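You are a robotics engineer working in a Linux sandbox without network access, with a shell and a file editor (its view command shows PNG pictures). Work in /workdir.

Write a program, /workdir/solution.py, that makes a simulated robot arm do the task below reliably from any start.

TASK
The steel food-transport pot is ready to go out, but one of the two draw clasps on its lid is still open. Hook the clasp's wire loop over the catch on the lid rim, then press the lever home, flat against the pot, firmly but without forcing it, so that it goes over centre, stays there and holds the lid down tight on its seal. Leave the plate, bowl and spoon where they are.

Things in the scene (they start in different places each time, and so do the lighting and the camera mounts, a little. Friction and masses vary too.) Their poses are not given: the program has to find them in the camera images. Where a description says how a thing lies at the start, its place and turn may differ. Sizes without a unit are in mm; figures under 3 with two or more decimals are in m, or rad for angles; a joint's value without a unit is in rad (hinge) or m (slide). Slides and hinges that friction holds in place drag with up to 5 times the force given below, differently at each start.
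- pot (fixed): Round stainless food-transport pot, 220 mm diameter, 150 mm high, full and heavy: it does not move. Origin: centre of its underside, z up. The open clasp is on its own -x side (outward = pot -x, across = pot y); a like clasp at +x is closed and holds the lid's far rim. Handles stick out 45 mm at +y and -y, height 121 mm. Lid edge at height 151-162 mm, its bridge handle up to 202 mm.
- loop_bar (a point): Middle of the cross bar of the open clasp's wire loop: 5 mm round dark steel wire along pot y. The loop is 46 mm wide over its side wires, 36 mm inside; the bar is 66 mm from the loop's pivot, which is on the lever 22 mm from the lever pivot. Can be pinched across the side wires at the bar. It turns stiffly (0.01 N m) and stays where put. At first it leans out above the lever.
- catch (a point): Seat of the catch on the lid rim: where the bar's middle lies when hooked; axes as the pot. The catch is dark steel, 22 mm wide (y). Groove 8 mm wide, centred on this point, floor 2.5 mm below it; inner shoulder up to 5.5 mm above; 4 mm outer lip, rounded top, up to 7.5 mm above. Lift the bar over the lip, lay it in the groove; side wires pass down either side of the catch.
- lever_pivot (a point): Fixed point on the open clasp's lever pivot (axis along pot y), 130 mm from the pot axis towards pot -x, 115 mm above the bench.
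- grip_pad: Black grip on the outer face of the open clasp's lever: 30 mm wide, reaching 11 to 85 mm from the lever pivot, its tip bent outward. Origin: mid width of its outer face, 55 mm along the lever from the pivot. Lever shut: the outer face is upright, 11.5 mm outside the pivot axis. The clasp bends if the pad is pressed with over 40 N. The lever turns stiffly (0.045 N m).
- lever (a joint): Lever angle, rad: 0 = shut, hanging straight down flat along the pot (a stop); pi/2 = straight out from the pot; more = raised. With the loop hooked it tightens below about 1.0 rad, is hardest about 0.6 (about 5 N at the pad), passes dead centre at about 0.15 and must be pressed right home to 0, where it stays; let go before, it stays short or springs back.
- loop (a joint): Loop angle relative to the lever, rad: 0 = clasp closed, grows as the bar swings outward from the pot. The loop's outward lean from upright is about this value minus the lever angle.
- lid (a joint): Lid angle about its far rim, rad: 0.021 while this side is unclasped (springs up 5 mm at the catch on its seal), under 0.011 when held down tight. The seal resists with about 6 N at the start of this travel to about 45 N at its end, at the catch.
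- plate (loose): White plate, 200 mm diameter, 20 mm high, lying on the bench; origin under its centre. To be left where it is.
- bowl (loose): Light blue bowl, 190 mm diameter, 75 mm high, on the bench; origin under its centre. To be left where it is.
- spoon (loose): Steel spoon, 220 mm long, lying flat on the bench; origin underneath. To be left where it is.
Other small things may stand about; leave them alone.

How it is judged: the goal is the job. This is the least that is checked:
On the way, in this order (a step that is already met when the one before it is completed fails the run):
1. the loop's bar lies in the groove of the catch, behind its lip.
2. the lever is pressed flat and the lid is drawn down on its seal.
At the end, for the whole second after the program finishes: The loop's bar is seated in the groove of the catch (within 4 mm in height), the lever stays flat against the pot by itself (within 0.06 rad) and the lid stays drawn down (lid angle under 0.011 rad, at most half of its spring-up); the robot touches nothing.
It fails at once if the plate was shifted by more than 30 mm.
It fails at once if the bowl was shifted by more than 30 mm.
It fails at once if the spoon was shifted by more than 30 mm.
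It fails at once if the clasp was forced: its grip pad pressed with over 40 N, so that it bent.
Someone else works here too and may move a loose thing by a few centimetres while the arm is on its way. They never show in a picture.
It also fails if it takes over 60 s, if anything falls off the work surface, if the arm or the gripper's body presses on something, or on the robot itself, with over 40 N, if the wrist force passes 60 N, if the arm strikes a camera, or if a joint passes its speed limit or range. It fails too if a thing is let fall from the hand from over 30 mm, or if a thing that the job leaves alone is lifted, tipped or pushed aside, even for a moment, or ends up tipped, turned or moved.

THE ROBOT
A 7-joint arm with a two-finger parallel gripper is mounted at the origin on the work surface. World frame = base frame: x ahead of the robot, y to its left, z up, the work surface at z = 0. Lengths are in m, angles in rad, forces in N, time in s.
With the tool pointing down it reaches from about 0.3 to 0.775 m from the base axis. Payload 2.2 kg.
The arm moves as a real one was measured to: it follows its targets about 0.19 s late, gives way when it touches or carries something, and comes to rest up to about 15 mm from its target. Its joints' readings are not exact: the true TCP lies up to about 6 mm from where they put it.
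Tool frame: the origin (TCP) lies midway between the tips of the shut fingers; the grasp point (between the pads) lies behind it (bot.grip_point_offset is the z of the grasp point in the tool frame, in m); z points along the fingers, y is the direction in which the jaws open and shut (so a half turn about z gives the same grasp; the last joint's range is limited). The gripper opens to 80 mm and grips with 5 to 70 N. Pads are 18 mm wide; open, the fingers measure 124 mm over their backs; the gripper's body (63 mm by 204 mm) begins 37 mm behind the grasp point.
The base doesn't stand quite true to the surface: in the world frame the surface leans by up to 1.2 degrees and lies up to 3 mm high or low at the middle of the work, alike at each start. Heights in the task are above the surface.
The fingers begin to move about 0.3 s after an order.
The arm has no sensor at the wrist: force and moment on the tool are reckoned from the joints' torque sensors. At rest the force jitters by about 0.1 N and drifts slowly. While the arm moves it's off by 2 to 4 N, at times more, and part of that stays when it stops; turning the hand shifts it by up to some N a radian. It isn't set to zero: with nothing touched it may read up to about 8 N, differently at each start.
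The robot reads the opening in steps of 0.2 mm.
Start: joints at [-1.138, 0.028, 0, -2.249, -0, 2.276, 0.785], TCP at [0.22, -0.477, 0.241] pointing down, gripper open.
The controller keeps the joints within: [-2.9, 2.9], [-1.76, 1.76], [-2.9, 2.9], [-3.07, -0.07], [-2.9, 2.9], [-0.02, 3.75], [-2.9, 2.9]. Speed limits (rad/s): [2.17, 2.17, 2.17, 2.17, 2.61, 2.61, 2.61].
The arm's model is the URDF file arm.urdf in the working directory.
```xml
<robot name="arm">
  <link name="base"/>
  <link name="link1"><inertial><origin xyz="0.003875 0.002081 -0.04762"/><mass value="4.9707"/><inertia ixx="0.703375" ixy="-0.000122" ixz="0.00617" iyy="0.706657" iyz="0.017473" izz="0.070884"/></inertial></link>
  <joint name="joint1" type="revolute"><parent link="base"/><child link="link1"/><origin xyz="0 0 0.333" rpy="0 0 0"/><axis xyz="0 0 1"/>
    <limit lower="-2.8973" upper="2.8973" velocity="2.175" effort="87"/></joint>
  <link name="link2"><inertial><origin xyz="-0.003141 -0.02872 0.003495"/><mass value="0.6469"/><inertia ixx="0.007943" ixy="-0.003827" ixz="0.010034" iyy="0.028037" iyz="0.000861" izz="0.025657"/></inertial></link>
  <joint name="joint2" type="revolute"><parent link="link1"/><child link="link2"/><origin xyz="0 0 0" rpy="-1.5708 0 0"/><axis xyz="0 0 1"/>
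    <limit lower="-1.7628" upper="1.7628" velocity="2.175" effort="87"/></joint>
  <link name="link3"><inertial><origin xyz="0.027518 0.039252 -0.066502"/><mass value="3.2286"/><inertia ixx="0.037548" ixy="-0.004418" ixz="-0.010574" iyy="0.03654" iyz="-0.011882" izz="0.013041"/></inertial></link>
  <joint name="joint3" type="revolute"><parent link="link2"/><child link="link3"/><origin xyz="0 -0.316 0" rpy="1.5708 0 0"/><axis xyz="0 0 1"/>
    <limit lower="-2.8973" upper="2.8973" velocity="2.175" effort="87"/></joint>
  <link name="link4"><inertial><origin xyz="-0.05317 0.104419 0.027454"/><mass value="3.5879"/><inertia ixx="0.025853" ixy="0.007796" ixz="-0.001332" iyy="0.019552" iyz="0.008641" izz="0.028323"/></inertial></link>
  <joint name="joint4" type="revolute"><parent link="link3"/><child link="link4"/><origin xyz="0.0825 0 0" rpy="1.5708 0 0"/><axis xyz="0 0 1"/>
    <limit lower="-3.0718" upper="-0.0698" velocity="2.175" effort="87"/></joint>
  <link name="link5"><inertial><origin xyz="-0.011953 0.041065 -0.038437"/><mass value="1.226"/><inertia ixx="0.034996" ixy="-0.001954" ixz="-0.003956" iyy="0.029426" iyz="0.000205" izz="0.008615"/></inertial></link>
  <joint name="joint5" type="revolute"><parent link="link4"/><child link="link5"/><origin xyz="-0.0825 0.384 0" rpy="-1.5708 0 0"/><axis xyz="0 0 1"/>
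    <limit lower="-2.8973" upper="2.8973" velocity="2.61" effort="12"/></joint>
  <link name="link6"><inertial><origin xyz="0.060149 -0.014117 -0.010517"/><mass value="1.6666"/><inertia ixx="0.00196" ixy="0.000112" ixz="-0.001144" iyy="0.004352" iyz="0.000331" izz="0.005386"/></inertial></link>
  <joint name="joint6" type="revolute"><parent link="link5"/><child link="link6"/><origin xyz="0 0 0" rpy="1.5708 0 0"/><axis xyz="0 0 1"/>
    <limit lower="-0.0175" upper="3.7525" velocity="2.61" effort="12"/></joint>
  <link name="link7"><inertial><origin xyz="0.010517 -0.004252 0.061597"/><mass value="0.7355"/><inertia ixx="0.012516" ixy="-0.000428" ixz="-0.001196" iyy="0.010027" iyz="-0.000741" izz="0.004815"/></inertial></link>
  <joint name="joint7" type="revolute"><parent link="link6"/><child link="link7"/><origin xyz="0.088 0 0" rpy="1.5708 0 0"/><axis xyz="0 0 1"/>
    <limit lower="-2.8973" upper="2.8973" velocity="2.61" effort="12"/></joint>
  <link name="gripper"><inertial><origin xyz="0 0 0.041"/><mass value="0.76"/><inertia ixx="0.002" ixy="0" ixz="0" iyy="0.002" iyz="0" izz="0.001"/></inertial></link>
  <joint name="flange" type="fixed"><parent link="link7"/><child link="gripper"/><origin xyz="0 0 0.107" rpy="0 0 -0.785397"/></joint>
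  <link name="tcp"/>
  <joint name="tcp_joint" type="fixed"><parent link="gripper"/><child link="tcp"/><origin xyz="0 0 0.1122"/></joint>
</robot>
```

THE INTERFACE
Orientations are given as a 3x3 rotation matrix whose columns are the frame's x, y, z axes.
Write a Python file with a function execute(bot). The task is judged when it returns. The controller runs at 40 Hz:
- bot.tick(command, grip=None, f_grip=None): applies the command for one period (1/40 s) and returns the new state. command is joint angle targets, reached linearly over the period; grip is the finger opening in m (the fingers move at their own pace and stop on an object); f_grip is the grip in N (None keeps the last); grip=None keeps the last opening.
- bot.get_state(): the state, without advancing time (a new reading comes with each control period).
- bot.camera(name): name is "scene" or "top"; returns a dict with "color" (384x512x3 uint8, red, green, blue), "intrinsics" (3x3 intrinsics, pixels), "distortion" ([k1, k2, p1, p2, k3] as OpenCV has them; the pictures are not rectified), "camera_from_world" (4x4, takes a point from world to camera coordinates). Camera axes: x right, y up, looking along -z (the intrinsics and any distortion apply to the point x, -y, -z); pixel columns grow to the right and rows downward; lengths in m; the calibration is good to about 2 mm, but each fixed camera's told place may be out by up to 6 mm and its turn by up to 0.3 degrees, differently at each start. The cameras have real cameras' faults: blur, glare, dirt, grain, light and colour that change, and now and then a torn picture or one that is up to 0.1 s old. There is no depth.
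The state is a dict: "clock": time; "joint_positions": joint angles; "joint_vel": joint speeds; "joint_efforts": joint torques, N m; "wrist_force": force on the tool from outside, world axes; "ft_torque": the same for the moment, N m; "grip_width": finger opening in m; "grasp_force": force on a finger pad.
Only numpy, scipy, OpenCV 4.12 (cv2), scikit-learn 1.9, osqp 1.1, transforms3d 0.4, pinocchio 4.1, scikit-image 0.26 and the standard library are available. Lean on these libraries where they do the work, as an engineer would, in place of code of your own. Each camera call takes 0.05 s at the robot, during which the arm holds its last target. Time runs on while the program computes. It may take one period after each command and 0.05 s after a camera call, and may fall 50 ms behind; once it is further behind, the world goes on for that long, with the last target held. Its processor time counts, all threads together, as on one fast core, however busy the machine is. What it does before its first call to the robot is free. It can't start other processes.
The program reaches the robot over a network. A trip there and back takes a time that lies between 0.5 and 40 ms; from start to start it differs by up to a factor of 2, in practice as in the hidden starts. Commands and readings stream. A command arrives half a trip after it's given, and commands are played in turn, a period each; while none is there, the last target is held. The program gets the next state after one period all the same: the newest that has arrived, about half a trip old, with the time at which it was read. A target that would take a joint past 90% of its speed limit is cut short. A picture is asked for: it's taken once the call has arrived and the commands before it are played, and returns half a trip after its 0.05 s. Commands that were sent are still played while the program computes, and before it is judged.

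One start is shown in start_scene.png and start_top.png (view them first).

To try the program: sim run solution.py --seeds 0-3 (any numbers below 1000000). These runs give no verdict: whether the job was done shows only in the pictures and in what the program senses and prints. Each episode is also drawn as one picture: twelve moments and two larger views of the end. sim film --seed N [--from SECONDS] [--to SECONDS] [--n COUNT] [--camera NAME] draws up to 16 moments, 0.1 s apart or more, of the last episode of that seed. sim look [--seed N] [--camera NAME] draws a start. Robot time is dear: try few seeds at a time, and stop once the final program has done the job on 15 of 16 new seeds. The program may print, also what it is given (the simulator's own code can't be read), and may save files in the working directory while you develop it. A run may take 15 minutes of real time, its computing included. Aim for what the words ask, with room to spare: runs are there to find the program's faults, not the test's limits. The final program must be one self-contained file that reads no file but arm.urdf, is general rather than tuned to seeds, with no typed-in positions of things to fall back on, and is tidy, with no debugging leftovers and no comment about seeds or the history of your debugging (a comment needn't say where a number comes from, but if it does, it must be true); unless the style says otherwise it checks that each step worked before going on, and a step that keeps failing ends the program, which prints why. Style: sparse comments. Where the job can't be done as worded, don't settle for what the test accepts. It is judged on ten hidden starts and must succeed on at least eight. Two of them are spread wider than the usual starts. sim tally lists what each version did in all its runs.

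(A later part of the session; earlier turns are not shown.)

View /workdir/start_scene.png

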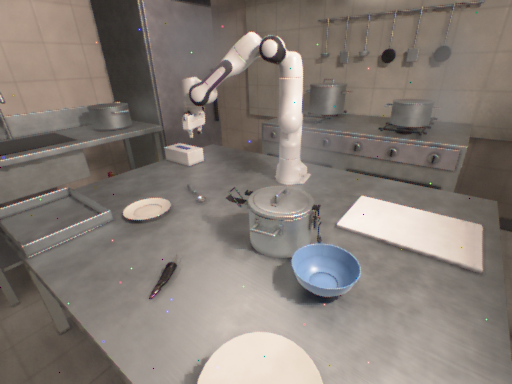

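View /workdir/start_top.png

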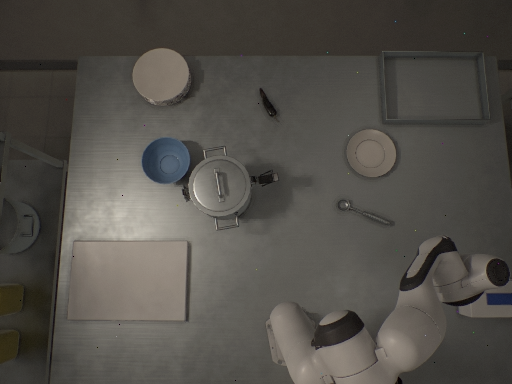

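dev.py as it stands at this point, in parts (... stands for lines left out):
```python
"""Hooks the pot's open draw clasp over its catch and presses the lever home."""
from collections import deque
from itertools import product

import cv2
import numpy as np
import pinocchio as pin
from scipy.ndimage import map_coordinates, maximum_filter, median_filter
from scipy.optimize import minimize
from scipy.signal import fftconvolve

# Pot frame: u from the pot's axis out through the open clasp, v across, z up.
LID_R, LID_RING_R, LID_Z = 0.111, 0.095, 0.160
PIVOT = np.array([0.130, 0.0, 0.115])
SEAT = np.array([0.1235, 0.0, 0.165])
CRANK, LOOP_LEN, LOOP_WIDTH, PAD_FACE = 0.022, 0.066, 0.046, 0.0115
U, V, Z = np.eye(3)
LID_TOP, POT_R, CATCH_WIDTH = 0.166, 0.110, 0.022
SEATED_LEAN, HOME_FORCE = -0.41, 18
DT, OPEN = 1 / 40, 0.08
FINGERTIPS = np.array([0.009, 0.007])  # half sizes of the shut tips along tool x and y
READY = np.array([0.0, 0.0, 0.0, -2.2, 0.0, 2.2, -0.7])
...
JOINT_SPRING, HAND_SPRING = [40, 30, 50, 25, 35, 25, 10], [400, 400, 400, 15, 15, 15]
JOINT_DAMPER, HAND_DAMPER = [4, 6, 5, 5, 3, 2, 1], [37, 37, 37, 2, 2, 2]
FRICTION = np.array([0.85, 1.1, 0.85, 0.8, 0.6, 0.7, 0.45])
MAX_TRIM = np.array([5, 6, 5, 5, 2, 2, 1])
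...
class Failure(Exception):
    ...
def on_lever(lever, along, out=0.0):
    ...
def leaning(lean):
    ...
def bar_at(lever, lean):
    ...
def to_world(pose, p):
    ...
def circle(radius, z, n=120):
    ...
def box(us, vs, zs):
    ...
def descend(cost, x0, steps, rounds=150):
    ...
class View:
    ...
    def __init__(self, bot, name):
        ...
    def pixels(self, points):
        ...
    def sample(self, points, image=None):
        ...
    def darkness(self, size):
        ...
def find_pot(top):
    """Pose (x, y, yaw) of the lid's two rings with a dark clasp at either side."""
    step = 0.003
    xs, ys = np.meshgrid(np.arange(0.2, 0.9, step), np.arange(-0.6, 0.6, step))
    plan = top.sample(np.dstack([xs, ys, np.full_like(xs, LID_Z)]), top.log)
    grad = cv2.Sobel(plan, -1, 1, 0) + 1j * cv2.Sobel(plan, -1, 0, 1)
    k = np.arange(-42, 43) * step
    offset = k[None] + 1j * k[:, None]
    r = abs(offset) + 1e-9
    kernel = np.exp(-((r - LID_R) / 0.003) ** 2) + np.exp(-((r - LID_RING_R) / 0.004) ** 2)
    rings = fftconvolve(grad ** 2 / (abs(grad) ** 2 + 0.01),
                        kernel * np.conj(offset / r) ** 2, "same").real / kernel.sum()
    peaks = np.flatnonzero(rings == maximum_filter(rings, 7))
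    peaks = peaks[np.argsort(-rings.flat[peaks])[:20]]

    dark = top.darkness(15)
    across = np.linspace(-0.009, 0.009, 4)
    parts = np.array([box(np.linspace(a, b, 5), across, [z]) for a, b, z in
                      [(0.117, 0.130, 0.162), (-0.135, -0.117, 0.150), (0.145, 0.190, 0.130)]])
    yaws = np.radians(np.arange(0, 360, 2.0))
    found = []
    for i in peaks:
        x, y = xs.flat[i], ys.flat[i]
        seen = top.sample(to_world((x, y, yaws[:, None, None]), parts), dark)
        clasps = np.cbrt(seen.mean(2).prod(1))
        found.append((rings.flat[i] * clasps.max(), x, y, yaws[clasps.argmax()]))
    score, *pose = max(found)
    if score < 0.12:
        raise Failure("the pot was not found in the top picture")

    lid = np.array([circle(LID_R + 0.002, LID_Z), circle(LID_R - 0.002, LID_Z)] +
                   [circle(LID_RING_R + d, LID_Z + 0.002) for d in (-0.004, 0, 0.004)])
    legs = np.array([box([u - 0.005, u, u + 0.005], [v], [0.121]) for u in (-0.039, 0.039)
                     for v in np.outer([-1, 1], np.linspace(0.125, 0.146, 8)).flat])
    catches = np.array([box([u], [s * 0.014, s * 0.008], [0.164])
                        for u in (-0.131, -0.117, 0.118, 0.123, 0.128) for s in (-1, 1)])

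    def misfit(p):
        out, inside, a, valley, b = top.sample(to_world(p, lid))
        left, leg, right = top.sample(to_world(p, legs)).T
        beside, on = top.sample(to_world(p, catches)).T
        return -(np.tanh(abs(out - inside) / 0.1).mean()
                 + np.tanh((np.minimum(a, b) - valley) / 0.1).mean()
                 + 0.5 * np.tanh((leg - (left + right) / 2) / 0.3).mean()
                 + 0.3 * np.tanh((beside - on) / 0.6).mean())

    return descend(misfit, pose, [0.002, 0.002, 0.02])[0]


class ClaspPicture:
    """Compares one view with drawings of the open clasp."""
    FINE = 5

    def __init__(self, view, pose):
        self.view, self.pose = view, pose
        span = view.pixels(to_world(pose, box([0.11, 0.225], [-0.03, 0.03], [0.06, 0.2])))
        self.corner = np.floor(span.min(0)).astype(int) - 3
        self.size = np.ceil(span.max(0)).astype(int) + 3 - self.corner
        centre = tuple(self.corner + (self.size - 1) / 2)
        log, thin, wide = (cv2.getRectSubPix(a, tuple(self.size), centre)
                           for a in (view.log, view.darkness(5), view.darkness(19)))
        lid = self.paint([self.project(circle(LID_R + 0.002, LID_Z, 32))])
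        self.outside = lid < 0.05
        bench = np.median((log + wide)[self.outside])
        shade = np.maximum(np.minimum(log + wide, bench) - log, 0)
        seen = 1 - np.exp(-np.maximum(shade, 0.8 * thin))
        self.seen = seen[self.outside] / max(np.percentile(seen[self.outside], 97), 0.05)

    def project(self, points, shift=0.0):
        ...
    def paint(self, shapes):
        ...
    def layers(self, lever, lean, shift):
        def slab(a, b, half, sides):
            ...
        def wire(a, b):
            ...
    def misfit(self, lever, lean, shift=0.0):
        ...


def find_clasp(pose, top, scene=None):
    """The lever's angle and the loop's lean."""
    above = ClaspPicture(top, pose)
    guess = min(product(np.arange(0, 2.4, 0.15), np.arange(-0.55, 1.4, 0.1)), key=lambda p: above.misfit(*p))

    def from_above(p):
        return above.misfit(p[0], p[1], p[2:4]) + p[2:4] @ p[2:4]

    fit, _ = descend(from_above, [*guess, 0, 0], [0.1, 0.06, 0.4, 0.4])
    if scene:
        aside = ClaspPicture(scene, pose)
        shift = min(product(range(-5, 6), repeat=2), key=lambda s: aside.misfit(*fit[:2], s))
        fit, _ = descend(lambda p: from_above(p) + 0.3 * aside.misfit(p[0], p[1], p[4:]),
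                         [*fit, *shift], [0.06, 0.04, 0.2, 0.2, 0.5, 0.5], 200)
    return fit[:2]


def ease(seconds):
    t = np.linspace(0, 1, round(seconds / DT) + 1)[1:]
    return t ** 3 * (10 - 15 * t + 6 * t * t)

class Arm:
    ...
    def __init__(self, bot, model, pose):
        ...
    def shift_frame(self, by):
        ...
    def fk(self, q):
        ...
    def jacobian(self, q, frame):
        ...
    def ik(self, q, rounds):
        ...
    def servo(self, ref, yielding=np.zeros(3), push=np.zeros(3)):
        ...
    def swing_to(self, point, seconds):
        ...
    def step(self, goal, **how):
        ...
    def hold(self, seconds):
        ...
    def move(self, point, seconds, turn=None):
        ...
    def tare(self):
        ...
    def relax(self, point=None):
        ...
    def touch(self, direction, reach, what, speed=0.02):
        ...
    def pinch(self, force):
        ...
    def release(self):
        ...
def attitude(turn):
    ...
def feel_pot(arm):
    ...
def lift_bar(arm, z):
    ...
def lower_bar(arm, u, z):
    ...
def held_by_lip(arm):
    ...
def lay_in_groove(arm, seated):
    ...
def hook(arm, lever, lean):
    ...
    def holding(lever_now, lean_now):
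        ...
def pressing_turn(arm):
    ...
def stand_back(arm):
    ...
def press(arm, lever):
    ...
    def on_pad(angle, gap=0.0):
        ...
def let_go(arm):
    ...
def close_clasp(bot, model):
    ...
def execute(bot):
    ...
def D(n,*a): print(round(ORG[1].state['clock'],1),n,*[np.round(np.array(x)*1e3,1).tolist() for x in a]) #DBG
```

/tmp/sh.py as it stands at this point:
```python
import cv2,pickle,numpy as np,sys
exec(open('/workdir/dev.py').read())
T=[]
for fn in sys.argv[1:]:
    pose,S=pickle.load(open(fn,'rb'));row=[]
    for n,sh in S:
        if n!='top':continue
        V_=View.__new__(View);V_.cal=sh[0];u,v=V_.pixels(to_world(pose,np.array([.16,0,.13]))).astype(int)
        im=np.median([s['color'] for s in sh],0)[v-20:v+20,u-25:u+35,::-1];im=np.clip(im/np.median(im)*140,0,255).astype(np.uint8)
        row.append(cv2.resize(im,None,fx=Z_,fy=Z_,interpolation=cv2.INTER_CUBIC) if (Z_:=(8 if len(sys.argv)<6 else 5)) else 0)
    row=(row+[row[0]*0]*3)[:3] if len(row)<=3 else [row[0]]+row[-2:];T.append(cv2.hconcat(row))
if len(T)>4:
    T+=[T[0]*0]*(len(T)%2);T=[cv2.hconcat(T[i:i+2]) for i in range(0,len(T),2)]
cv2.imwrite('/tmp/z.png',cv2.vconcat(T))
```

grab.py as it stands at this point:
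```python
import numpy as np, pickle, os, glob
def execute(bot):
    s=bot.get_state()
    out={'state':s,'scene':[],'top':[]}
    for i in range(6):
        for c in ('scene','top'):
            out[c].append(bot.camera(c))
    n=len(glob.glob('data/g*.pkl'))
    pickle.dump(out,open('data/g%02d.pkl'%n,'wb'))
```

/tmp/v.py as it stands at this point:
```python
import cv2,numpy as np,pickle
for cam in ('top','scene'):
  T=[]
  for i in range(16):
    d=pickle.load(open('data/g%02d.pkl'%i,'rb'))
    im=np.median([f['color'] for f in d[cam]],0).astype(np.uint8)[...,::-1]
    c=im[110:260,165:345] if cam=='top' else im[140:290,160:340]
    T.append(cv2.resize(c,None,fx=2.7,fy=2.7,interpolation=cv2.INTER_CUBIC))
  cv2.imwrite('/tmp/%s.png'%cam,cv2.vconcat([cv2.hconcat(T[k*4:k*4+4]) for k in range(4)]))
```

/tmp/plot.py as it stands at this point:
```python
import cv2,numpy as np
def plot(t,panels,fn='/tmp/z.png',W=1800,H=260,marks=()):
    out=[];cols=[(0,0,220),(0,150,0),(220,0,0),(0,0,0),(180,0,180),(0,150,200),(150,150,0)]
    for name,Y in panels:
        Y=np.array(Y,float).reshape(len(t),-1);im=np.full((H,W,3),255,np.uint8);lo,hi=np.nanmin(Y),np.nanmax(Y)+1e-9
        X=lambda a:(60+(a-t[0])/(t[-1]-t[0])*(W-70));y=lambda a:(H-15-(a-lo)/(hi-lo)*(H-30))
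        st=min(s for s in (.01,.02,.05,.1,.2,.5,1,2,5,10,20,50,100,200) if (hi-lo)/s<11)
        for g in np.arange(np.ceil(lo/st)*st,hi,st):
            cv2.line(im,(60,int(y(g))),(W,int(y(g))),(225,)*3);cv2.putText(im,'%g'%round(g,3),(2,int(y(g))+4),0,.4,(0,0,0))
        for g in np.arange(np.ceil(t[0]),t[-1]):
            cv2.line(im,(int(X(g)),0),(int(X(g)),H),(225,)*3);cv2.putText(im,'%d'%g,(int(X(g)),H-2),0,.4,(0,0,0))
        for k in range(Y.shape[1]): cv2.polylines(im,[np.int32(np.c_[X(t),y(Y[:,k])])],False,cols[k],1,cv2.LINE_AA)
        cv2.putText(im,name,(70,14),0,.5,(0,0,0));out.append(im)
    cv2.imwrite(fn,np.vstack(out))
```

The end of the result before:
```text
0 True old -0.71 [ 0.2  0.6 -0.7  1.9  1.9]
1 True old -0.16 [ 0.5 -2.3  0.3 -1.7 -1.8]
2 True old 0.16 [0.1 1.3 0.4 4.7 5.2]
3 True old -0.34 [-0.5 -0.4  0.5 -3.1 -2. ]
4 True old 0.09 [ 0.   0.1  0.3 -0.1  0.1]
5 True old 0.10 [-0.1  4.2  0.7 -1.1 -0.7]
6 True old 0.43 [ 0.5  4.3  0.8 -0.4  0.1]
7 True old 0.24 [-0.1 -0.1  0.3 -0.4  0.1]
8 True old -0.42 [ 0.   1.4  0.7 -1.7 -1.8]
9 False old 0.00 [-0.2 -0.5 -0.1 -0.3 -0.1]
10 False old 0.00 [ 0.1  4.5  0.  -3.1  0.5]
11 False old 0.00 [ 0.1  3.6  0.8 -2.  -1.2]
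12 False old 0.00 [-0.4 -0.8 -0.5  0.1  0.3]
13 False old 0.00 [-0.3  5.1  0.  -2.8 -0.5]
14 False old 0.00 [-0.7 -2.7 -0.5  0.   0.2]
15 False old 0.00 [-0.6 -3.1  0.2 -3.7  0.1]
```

```bash
cd /workdir; python - <<'E'
v=open('dev.py').read()
def rep(a,b):
    global v
    assert v.count(a)==1,a
    v=v.replace(a,b)
a=v.index("\n    lid = np.array([circle(LID_R + 0.002");b=v.index('class ClaspPicture')
v=v[:a]+'''    x, y = centre_lid(top, *pose[:2])
    return np.array([x, y, align_handles(top, x, y, pose[2])])


def centre_lid(top, x, y):
    rings = np.array([circle(LID_R + 0.002, LID_Z), circle(LID_R - 0.002, LID_Z)] +
                     [circle(LID_RING_R + d, LID_Z + 0.002) for d in (-0.004, 0, 0.004)])

    def misfit(p):
        out, inside, a, valley, b = top.sample(to_world((*p, 0), rings))
        return -np.mean(np.tanh(abs(out - inside) / 0.1) + np.tanh((np.minimum(a, b) - valley) / 0.1))

    return descend(misfit, [x, y], [0.002, 0.002])[0]


def align_handles(top, x, y, yaw):
    """The yaw that centres the side handles' four legs, light or dark, and the open clasp's catch."""
    yaws = yaw + np.radians(np.arange(-7, 7, 0.1))

    def profile(points):
        return top.sample(to_world((x, y, yaws[:, None, None]), points)).mean(2)

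    across = np.linspace(-0.007, 0.007, 15)
    score = 0
    for u, side in product((-0.039, 0.039), (-1, 1)):
        leg = profile([box([u + d], side * np.linspace(0.127, 0.146, 8), [0.121]) for d in across])
        edges = abs(leg[:, 2:] - leg[:, :-2]) @ np.exp(-(across[1:-1] / 0.006) ** 2)
        score = score + edges / (edges.max() + 0.1)
    catch = profile([box(np.linspace(0.117, 0.13, 5), [v], [0.164]) for v in (-0.014, -0.008, 0.008, 0.014)])
    contrast = catch @ [1, -1, -1, 1]
    score = score + contrast / (np.ptp(contrast) + 0.1)
    return yaws[gaussian_filter1d(score, 4, mode="nearest").argmax()]


'''+v[b:]
rep("import map_coordinates,","import gaussian_filter1d, map_coordinates,")
rep("max(np.percentile(seen[self.outside], 97), 0.05)","max(np.sort(seen[self.outside])[-25], 0.05)")
a=v.index("    guess = min(product(");b=v.index('    if scene:')
v=v[:a]+'''
    def from_above(p):
        impossible = max(-p[0], 0) + max(0.115 - bar_at(*p[:2])[0], 0) / LOOP_LEN
        return above.misfit(p[0], p[1], p[2:4]) + p[2:4] @ p[2:4] + 500 * impossible

    grid = np.moveaxis(np.mgrid[0:2.4:0.15, -0.55:1.4:0.1, :1, :1], 0, -1).squeeze()
    costs = np.apply_along_axis(from_above, 2, grid)
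    dips = costs == minimum_filter(costs, 3)
    guesses = grid[dips][np.argsort(costs[dips])[:3]]
    fit, _ = min((descend(from_above, g, [0.1, 0.06, 0.4, 0.4]) for g in guesses), key=lambda f: f[1])
'''+v[b:]
rep("maximum_filter, median_filter","maximum_filter, median_filter, minimum_filter")
open('dev.py','w').write(v)
E
cat > /tmp/all.py <<'E'
import pickle,sys,glob,time
exec(open('/workdir/dev.py').read())
class B:
    def __init__(s,sh): s.it=iter(sh*2)
    def camera(s,n): return next(s.it)
np.set_printoptions(precision=3,suppress=True,linewidth=200)
R=[]
sets=[(f,pickle.load(open(f,'rb'))) for f in sorted(glob.glob('data/g*.pkl'))]
sets=[(f,[('top',d['top']),('scene',d['scene'])]) for f,d in sets]+[(f,pickle.load(open(f,'rb'))[1]) for f in glob.glob('*/shots_*')]
for f,S in sets:
    t=time.time();top=View(B(S[0][1]),'top');pose=find_pot(top);a=find_clasp(pose,top,View(B(S[1][1]),'scene'));t=time.time()-t
    b=find_clasp(pose,top);s='%s %s %s %s top-only %s %.2fs'%(pose,f[5:12],a.round(2),(bar_at(*a)*1e3).round(1)[::2],b.round(2),t)
    for n,sh in S[2:]:
        c=find_clasp(pose,View(B(sh),n));s+=' | %.2f %.0f'%(c[0],bar_at(*c)[0]*1e3)
    R.append(s)
print('\n'.join(sorted(R)))
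E
OMP_NUM_THREADS=1 python /tmp/all.py
```

```text
[0.454 0.076 4.559] g06.pkl [1.6  0.65] [192.1 167.9] top-only [1.55 0.66] 0.49s
[0.454 0.076 4.559] shots_4 [1.54 0.68] [193.5 165.7] top-only [1.52 0.66] 0.52s | 1.05 130 | 0.11 130
[0.465 0.199 4.857] g02.pkl [1.51 0.59] [188.7 168.4] top-only [1.31 0.6 ] 0.53s
[0.466 0.199 4.856] hots_46 [1.49 0.58] [188.3 168.3] top-only [1.43 0.58] 0.55s | 1.07 139 | 1.09 130 | 0.11 130
[0.466 0.199 4.856] shots_4 [1.49 0.58] [188.3 168.3] top-only [1.43 0.58] 0.53s | 1.04 138 | 0.11 130
[0.482 0.078 5.03 ] g07.pkl [1.84 0.25] [167.4 184.8] top-only [1.84 0.26] 0.46s
[0.482 0.079 5.03 ] shots_4 [1.84 0.27] [169.  184.3] top-only [1.81 0.27] 0.51s | 0.99 129 | 0.01 129
[0.504 0.108 4.386] g10.pkl [1.61 0.69] [194.1 166.6] top-only [1.61 0.68] 0.56s
[0.504 0.144 4.428] g03.pkl [1.76 0.36] [175.  180.8] top-only [1.75 0.35] 0.48s
[0.504 0.144 4.428] hots_50 [1.76 0.36] [174.6 180.9] top-only [1.76 0.35] 0.52s | 0.98 130 | 0.05 132
[0.539 0.202 4.4  ] g15.pkl [1.69 0.31] [171.8 180.5] top-only [1.65 0.32] 0.65s
[0.541 0.134 4.492] g11.pkl [1.73 0.33] [173.4 180.8] top-only [1.7  0.34] 0.54s
[0.561 0.149 5.149] g00.pkl [1.75 0.47] [181.6 177.8] top-only [1.73 0.47] 0.52s
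[0.561 0.149 5.15 ] hots_56 [1.74 0.47] [181.8 177.4] top-only [1.71 0.48] 0.55s | 0.29 137 | 0.92 131 | 0.00 126
[0.561 0.149 5.15 ] shots_5 [1.74 0.47] [181.8 177.4] top-only [1.71 0.48] 0.52s | 0.90 129 | 0.00 126
[0.566 0.172 5.089] g14.pkl [1.8  0.39] [176.6 181. ] top-only [1.8  0.39] 0.55s
[0.587 0.077 4.433] g05.pkl [1.83 0.47] [181.2 179.5] top-only [1.85 0.49] 0.68s
[0.588 0.077 4.433] hots_59 [1.87 0.48] [181.4 180.1] top-only [1.87 0.48] 0.63s | 1.10 132 | 0.08 129
[0.602 0.138 4.372] g01.pkl [1.86 0.43] [178.9 181.2] top-only [1.86 0.43] 0.51s
[0.605 0.248 4.581] g13.pkl [1.49 0.82] [200.  158.4] top-only [1.42 0.82] 0.52s
[0.617 0.131 4.695] shots_6 [1.89 0.29] [170. 185.] top-only [1.89 0.29] 0.62s | 1.86 172 | 1.05 127 | 0.03 129
[0.617 0.131 4.697] g08.pkl [1.87 0.3 ] [170.7 184.5] top-only [1.87 0.31] 0.55s
[0.618 0.096 4.506] g12.pkl [1.64 0.43] [179.3 176.6] top-only [1.65 0.43] 0.53s
[0.631 0.057 4.601] g04.pkl [1.52 0.57] [187.6 169.4] top-only [1.52 0.57] 0.51s
[0.631 0.057 4.601] shots_6 [1.53 0.56] [187.3 169.9] top-only [1.53 0.56] 0.57s | 1.03 135 | 0.11 137
[0.643 0.133 5.021] g09.pkl [1.77 0.49] [182.7 177.6] top-only [1.72 0.51] 0.64s
```

```bash
cd /workdir; python - <<'E'
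v=open('dev.py').read()
a="    return descend(misfit, [x, y], [0.002, 0.002])[0]\n"
assert a in v
v=v.replace(a,'''    near = np.linspace(-0.014, 0.014, 15)
    return descend(misfit, min(product(x + near, y + near), key=misfit), [0.001, 0.001])[0]
''')
open('dev.py','w').write(v)
E
OMP_NUM_THREADS=1 python /tmp/all.py | cut -c1-75; cat > /tmp/c.py <<'E'
import pickle,sys,glob,time
exec(open('/workdir/dev.py').read())
class B:
    def __init__(s,sh): s.it=iter(sh*2)
    def camera(s,n): return next(s.it)
rings = np.array([circle(LID_R + 0.002, LID_Z), circle(LID_R - 0.002, LID_Z)] +[circle(LID_RING_R + d, LID_Z + 0.002) for d in (-0.004, 0, 0.004)])
for i in range(16):
    top=View(B(pickle.load(open('data/g%02d.pkl'%i,'rb'))['top']),'top');p=find_pot(top)
    def m(p):
        out, inside, a, valley, b = top.sample(to_world((*p, 0), rings))
        return np.mean(np.tanh(abs(out - inside) / 0.1) + np.tanh((np.minimum(a, b) - valley) / 0.1))
    n=np.arange(-.02,.02,.001);print(i,round(m(p[:2]),2),round(max(m(p[:2]+q) for q in product(n,n) if np.hypot(*q)>.005),2))
E
python /tmp/c.py
```

```text
[0.454 0.076 4.559] g06.pkl [1.6  0.65] [192.1 168. ] top-only [1.56 0.67] 
[0.454 0.076 4.559] shots_4 [1.62 0.65] [192.  168.6] top-only [1.55 0.66] 
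[0.465 0.199 4.856] hots_46 [1.51 0.58] [188.2 168.7] top-only [1.4  0.58] 
[0.465 0.199 4.856] shots_4 [1.51 0.58] [188.2 168.7] top-only [1.4  0.58] 
[0.465 0.199 4.857] g02.pkl [1.5  0.58] [188.3 168.6] top-only [1.34 0.59] 
[0.482 0.078 5.03 ] g07.pkl [1.83 0.26] [168.1 184.5] top-only [1.82 0.26] 
[0.482 0.079 5.03 ] shots_4 [1.83 0.26] [168.5 184.4] top-only [1.84 0.26] 
[0.504 0.108 4.386] g10.pkl [1.61 0.71] [194.9 165.9] top-only [1.61 0.69] 
[0.504 0.144 4.428] g03.pkl [1.76 0.35] [174.3 181. ] top-only [1.75 0.35] 
[0.504 0.144 4.428] hots_50 [1.75 0.36] [174.8 180.7] top-only [1.76 0.35] 
[0.539 0.202 4.4  ] g15.pkl [1.68 0.31] [171.8 180.3] top-only [1.64 0.32] 
[0.541 0.134 4.492] g11.pkl [1.73 0.34] [173.8 180.6] top-only [1.69 0.34] 
[0.561 0.149 5.149] g00.pkl [1.76 0.47] [181.6 178. ] top-only [1.72 0.48] 
[0.561 0.149 5.15 ] hots_56 [1.76 0.46] [181.1 178.3] top-only [1.76 0.47] 
[0.561 0.149 5.15 ] shots_5 [1.76 0.46] [181.1 178.3] top-only [1.76 0.47] 
[0.566 0.172 5.091] g14.pkl [1.79 0.39] [176.7 180.8] top-only [1.79 0.38] 
[0.598 0.071 4.431] hots_59 [1.82 0.47] [181.1 179.3] top-only [1.82 0.47] 
[0.598 0.071 4.433] g05.pkl [1.8  0.47] [181.2 179. ] top-only [1.81 0.47] 
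[0.602 0.138 4.372] g01.pkl [1.87 0.43] [178.5 181.5] top-only [1.86 0.43] 
[0.605 0.248 4.581] g13.pkl [1.48 0.82] [200.2 157.9] top-only [1.45 0.79] 
[0.617 0.131 4.695] shots_6 [1.89 0.29] [170.  185.1] top-only [1.89 0.29] 
[0.617 0.131 4.697] g08.pkl [1.87 0.3 ] [170.8 184.6] top-only [1.86 0.3 ] 
[0.618 0.096 4.506] g12.pkl [1.67 0.43] [179.3 177.2] top-only [1.67 0.42] 
[0.631 0.057 4.601] g04.pkl [1.52 0.57] [187.8 169.4] top-only [1.52 0.57] 
[0.631 0.057 4.601] shots_6 [1.52 0.57] [187.8 169.3] top-only [1.53 0.57] 
[0.643 0.133 5.021] g09.pkl [1.76 0.49] [182.8 177.4] top-only [1.74 0.5 ] 
0 0.82 0.3
1 0.39 0.26
2 0.91 0.44
3 0.92 0.32
4 0.56 0.37
5 0.35 0.34
6 0.94 0.33
7 0.78 0.35
8 0.97 0.36
9 0.79 0.36
10 0.78 0.26
11 0.83 0.3
12 0.8 0.32
13 1.0 0.42
14 1.04 0.37
15 1.14 0.34
```

```bash
cd /workdir; cat > /tmp/c2.py <<'E'
import pickle,sys
exec(open('/workdir/dev.py').read())
class B:
    def __init__(s,sh): s.it=iter(sh*2)
    def camera(s,n): return next(s.it)
T=[];G=[]
for i in range(16):
    top=View(B(pickle.load(open('data/g%02d.pkl'%i,'rb'))['top']),'top');p=find_pot(top)
    if i==5:p[:2]=.597,.074
    r=np.arange(.08,.1255,.0005);P=top.sample(to_world((*p[:2],0),np.array([circle(x,.16,900) for x in r])))
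    T.append(np.clip(128+(P-np.median(P,0))*350,0,255).astype(np.uint8));G.append(np.tanh(abs(P[8:]-P[:-8])/.08).mean(1))
cv2.imwrite('/tmp/z.png',cv2.vconcat([cv2.hconcat(T[k*2:k*2+2]) for k in range(8)]))
print(np.c_[r[4:-4]*1e3,np.mean(G,0),G[1],G[5],G[4]].round(2)[::2])
E
python /tmp/c2.py
```

View /tmp/z.png

```text
[[ 82.     0.14   0.14   0.14   0.16]
 [ 83.     0.17   0.18   0.18   0.21]
 [ 84.     0.22   0.22   0.24   0.28]
 [ 85.     0.27   0.26   0.32   0.35]
 [ 86.     0.32   0.28   0.39   0.42]
 [ 87.     0.38   0.28   0.43   0.47]
 [ 88.     0.45   0.33   0.47   0.53]
 [ 89.     0.52   0.45   0.49   0.57]
 [ 90.     0.61   0.56   0.5    0.62]
 [ 91.     0.68   0.65   0.57   0.67]
 [ 92.     0.73   0.69   0.6    0.73]
 [ 93.     0.72   0.63   0.63   0.78]
 [ 94.     0.63   0.53   0.72   0.69]
 [ 95.     0.56   0.43   0.67   0.61]
 [ 96.     0.57   0.41   0.6    0.61]
 [ 97.     0.62   0.45   0.54   0.61]
 [ 98.     0.62   0.47   0.48   0.59]
 [ 99.     0.57   0.44   0.42   0.52]
 [100.     0.47   0.38   0.31   0.43]
 [101.     0.36   0.29   0.24   0.32]
 [102.     0.26   0.22   0.2    0.23]
 [103.     0.2    0.16   0.2    0.17]
 [104.     0.18   0.14   0.22   0.18]
 [105.     0.21   0.16   0.23   0.23]
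 [106.     0.3    0.22   0.27   0.31]
 [107.     0.43   0.32   0.33   0.44]
 [108.     0.56   0.42   0.39   0.55]
 [109.     0.66   0.51   0.45   0.63]
 [110.     0.72   0.55   0.5    0.66]
 [111.     0.75   0.53   0.57   0.66]
 [112.     0.74   0.48   0.61   0.65]
 [113.     0.69   0.45   0.59   0.6 ]
 [114.     0.62   0.41   0.55   0.53]
 [115.     0.54   0.37   0.51   0.45]
 [116.     0.46   0.34   0.47   0.38]
 [117.     0.4    0.31   0.41   0.35]
 [118.     0.35   0.29   0.35   0.32]
 [119.     0.33   0.26   0.33   0.32]
 [120.     0.32   0.24   0.35   0.33]
 [121.     0.32   0.22   0.37   0.34]
 [122.     0.33   0.22   0.38   0.35]
 [123.     0.34   0.22   0.37   0.36]]
```

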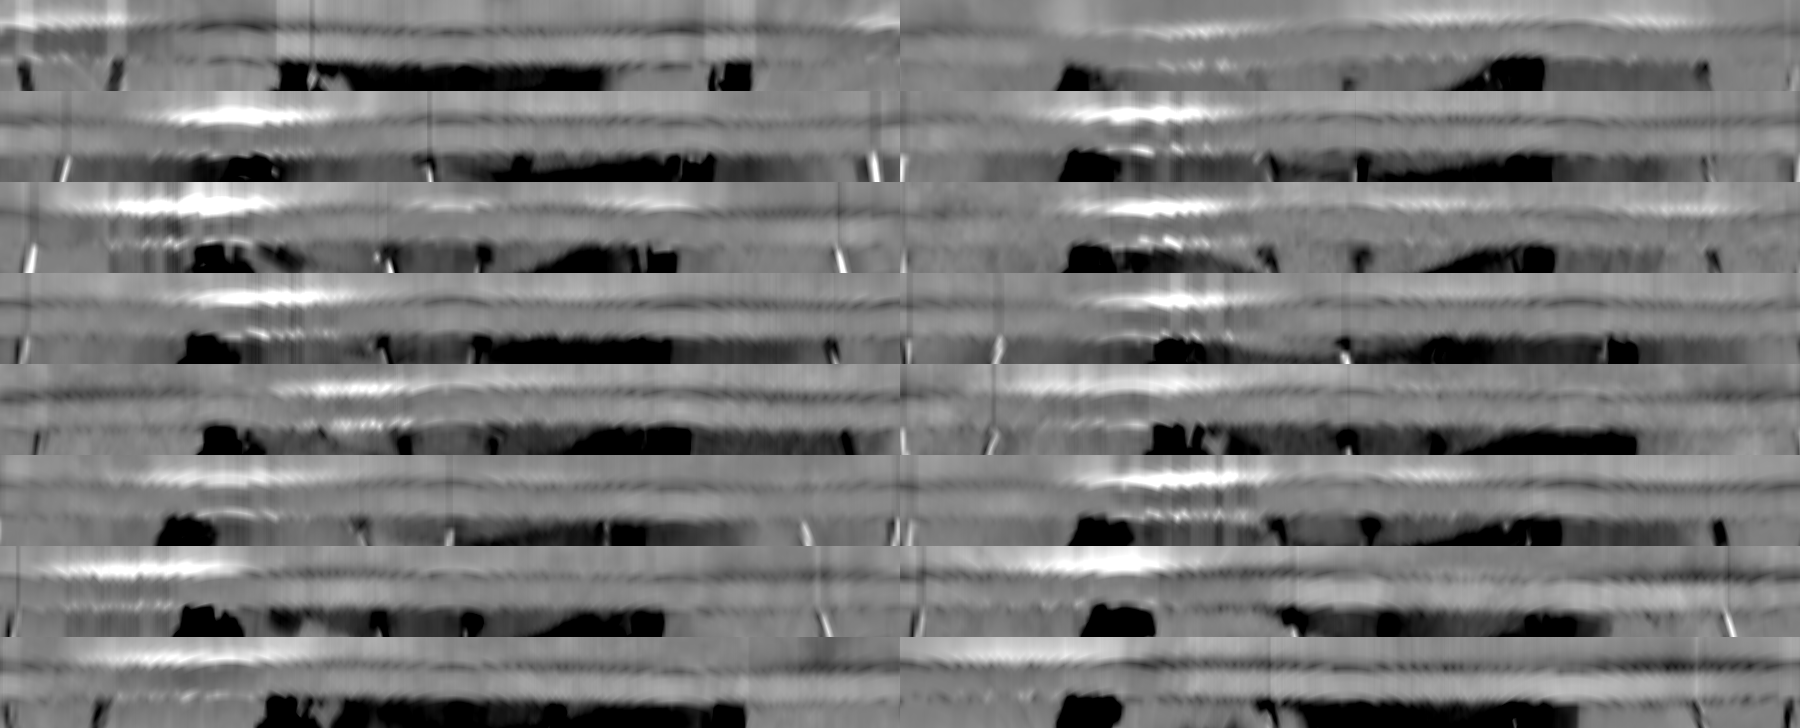

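```bash
cd /workdir; python - <<'E'
v=open('dev.py').read()
a=v.index('def centre_lid');b=v.index('def align_handles')
v=v[:a]+'''def centre_lid(top, x, y):
    """The centre that puts edges on the lid's rim and both sides of its ring, and none on the band between."""
    radii = [LID_RING_R - 0.003, LID_RING_R + 0.003, LID_R - 0.007, LID_R]
    rings = np.array([[circle(r + d, LID_Z) for r in radii] for d in (-0.002, 0.002)])

    def misfit(p):
        inside, outside = top.sample(to_world((*p, 0), rings))
        return -np.tanh(abs(outside - inside) / 0.08).mean(1) @ [1, 0.7, -1.5, 1]

    near = np.linspace(-0.008, 0.008, 9)
    return descend(misfit, min(product(x + near, y + near), key=misfit), [0.001, 0.001])[0]


'''+v[b:]
open('dev.py','w').write(v)
s=open('/tmp/c.py').read()
a=s.index('rings =');b=s.index('for i in')
s=s[:a]+"rings = np.array([[circle(r + d, LID_Z) for r in [.092,.098,.104,.111]] for d in (-0.002, 0.002)])\n"+s[b:]
a=s.index('        out,');b=s.index('    n=np')
s=s[:a]+"        i,o=top.sample(to_world((*p,0),rings));return np.tanh(abs(o-i)/.08).mean(1)@[1,.7,-1.5,1]\n"+s[b:]
open('/tmp/c.py','w').write(s)
E
OMP_NUM_THREADS=1 python /tmp/all.py; python /tmp/c.py | tr '\n' ';'
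```

```text
[0.455 0.074 4.557] g06.pkl [1.6  0.64] [191.4 168.6] top-only [1.59 0.65] 0.53s
[0.455 0.074 4.557] shots_4 [1.59 0.65] [192.1 167.8] top-only [1.57 0.65] 0.50s | 1.06 130 | 0.06 130
[0.466 0.198 4.856] g02.pkl [1.5  0.58] [188.  168.7] top-only [1.34 0.6 ] 0.56s
[0.466 0.198 4.856] hots_46 [1.48 0.58] [188.3 168.1] top-only [1.35 0.59] 0.55s | 1.05 139 | 1.07 128 | 0.10 130
[0.466 0.198 4.856] shots_4 [1.48 0.58] [188.3 168.1] top-only [1.35 0.59] 0.57s | 1.06 139 | 0.10 130
[0.483 0.078 5.028] g07.pkl [1.86 0.28] [169.4 184.7] top-only [1.84 0.27] 0.53s
[0.483 0.078 5.028] shots_4 [1.84 0.28] [169.1 184.5] top-only [1.84 0.27] 0.53s | 0.98 129 | 0.01 129
[0.504 0.105 4.386] g10.pkl [1.65 0.66] [192.5 168.9] top-only [1.66 0.65] 0.48s
[0.505 0.143 4.426] g03.pkl [1.75 0.36] [174.6 180.7] top-only [1.75 0.35] 0.44s
[0.505 0.143 4.426] hots_50 [1.76 0.35] [174.5 181. ] top-only [1.76 0.35] 0.44s | 0.95 130 | 0.04 131
[0.539 0.202 4.398] g15.pkl [1.7  0.31] [172.3 180.6] top-only [1.65 0.32] 0.61s
[0.542 0.133 4.485] g11.pkl [1.74 0.33] [173.1 181.1] top-only [1.74 0.33] 0.48s
[0.56  0.148 5.154] g00.pkl [1.74 0.47] [181.9 177.3] top-only [1.69 0.47] 0.60s
[0.56  0.148 5.154] hots_56 [1.72 0.47] [181.5 177.3] top-only [1.7  0.47] 0.49s | 0.30 137 | 0.90 130 | 0.00 127
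[0.56  0.148 5.154] shots_5 [1.72 0.47] [181.5 177.3] top-only [1.7  0.47] 0.53s | 0.92 129 | 0.00 127
[0.567 0.171 5.088] g14.pkl [1.81 0.38] [176.  181.4] top-only [1.81 0.38] 0.54s
[0.599 0.072 4.431] g05.pkl [1.78 0.48] [181.7 178.3] top-only [1.78 0.47] 0.48s
[0.599 0.072 4.431] hots_59 [1.79 0.48] [181.8 178.3] top-only [1.79 0.48] 0.51s | 1.01 131 | 0.06 128
[0.602 0.138 4.369] g01.pkl [1.87 0.44] [178.9 181.3] top-only [1.86 0.43] 0.59s
[0.605 0.246 4.578] g13.pkl [1.49 0.79] [198.9 159.6] top-only [1.49 0.78] 0.54s
[0.618 0.096 4.505] g12.pkl [1.67 0.42] [178.9 177.4] top-only [1.68 0.42] 0.50s
[0.619 0.13  4.686] g08.pkl [1.9  0.29] [169.6 185.5] top-only [1.9  0.29] 0.53s
[0.619 0.13  4.686] shots_6 [1.89 0.29] [169.9 185. ] top-only [1.88 0.29] 0.55s | 1.88 171 | 1.05 127 | 0.02 127
[0.63  0.056 4.601] shots_6 [1.53 0.57] [187.5 169.7] top-only [1.55 0.57] 0.50s | 0.98 135 | 0.11 137
[0.631 0.056 4.601] g04.pkl [1.54 0.57] [187.7 169.8] top-only [1.54 0.57] 0.42s
[0.644 0.132 5.02 ] g09.pkl [1.74 0.48] [182.4 177.1] top-only [1.72 0.51] 0.61s
0 1.71 1.01;1 1.38 0.99;2 1.88 1.21;3 1.76 0.99;4 1.62 1.14;5 1.44 1.08;6 1.96 1.08;7 1.8 1.08;8 1.82 1.13;9 1.61 0.99;10 1.55 0.93;11 1.76 1.09;12 1.73 0.96;13 1.8 1.0;14 1.83 1.13;15 2.01 1.09;
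```

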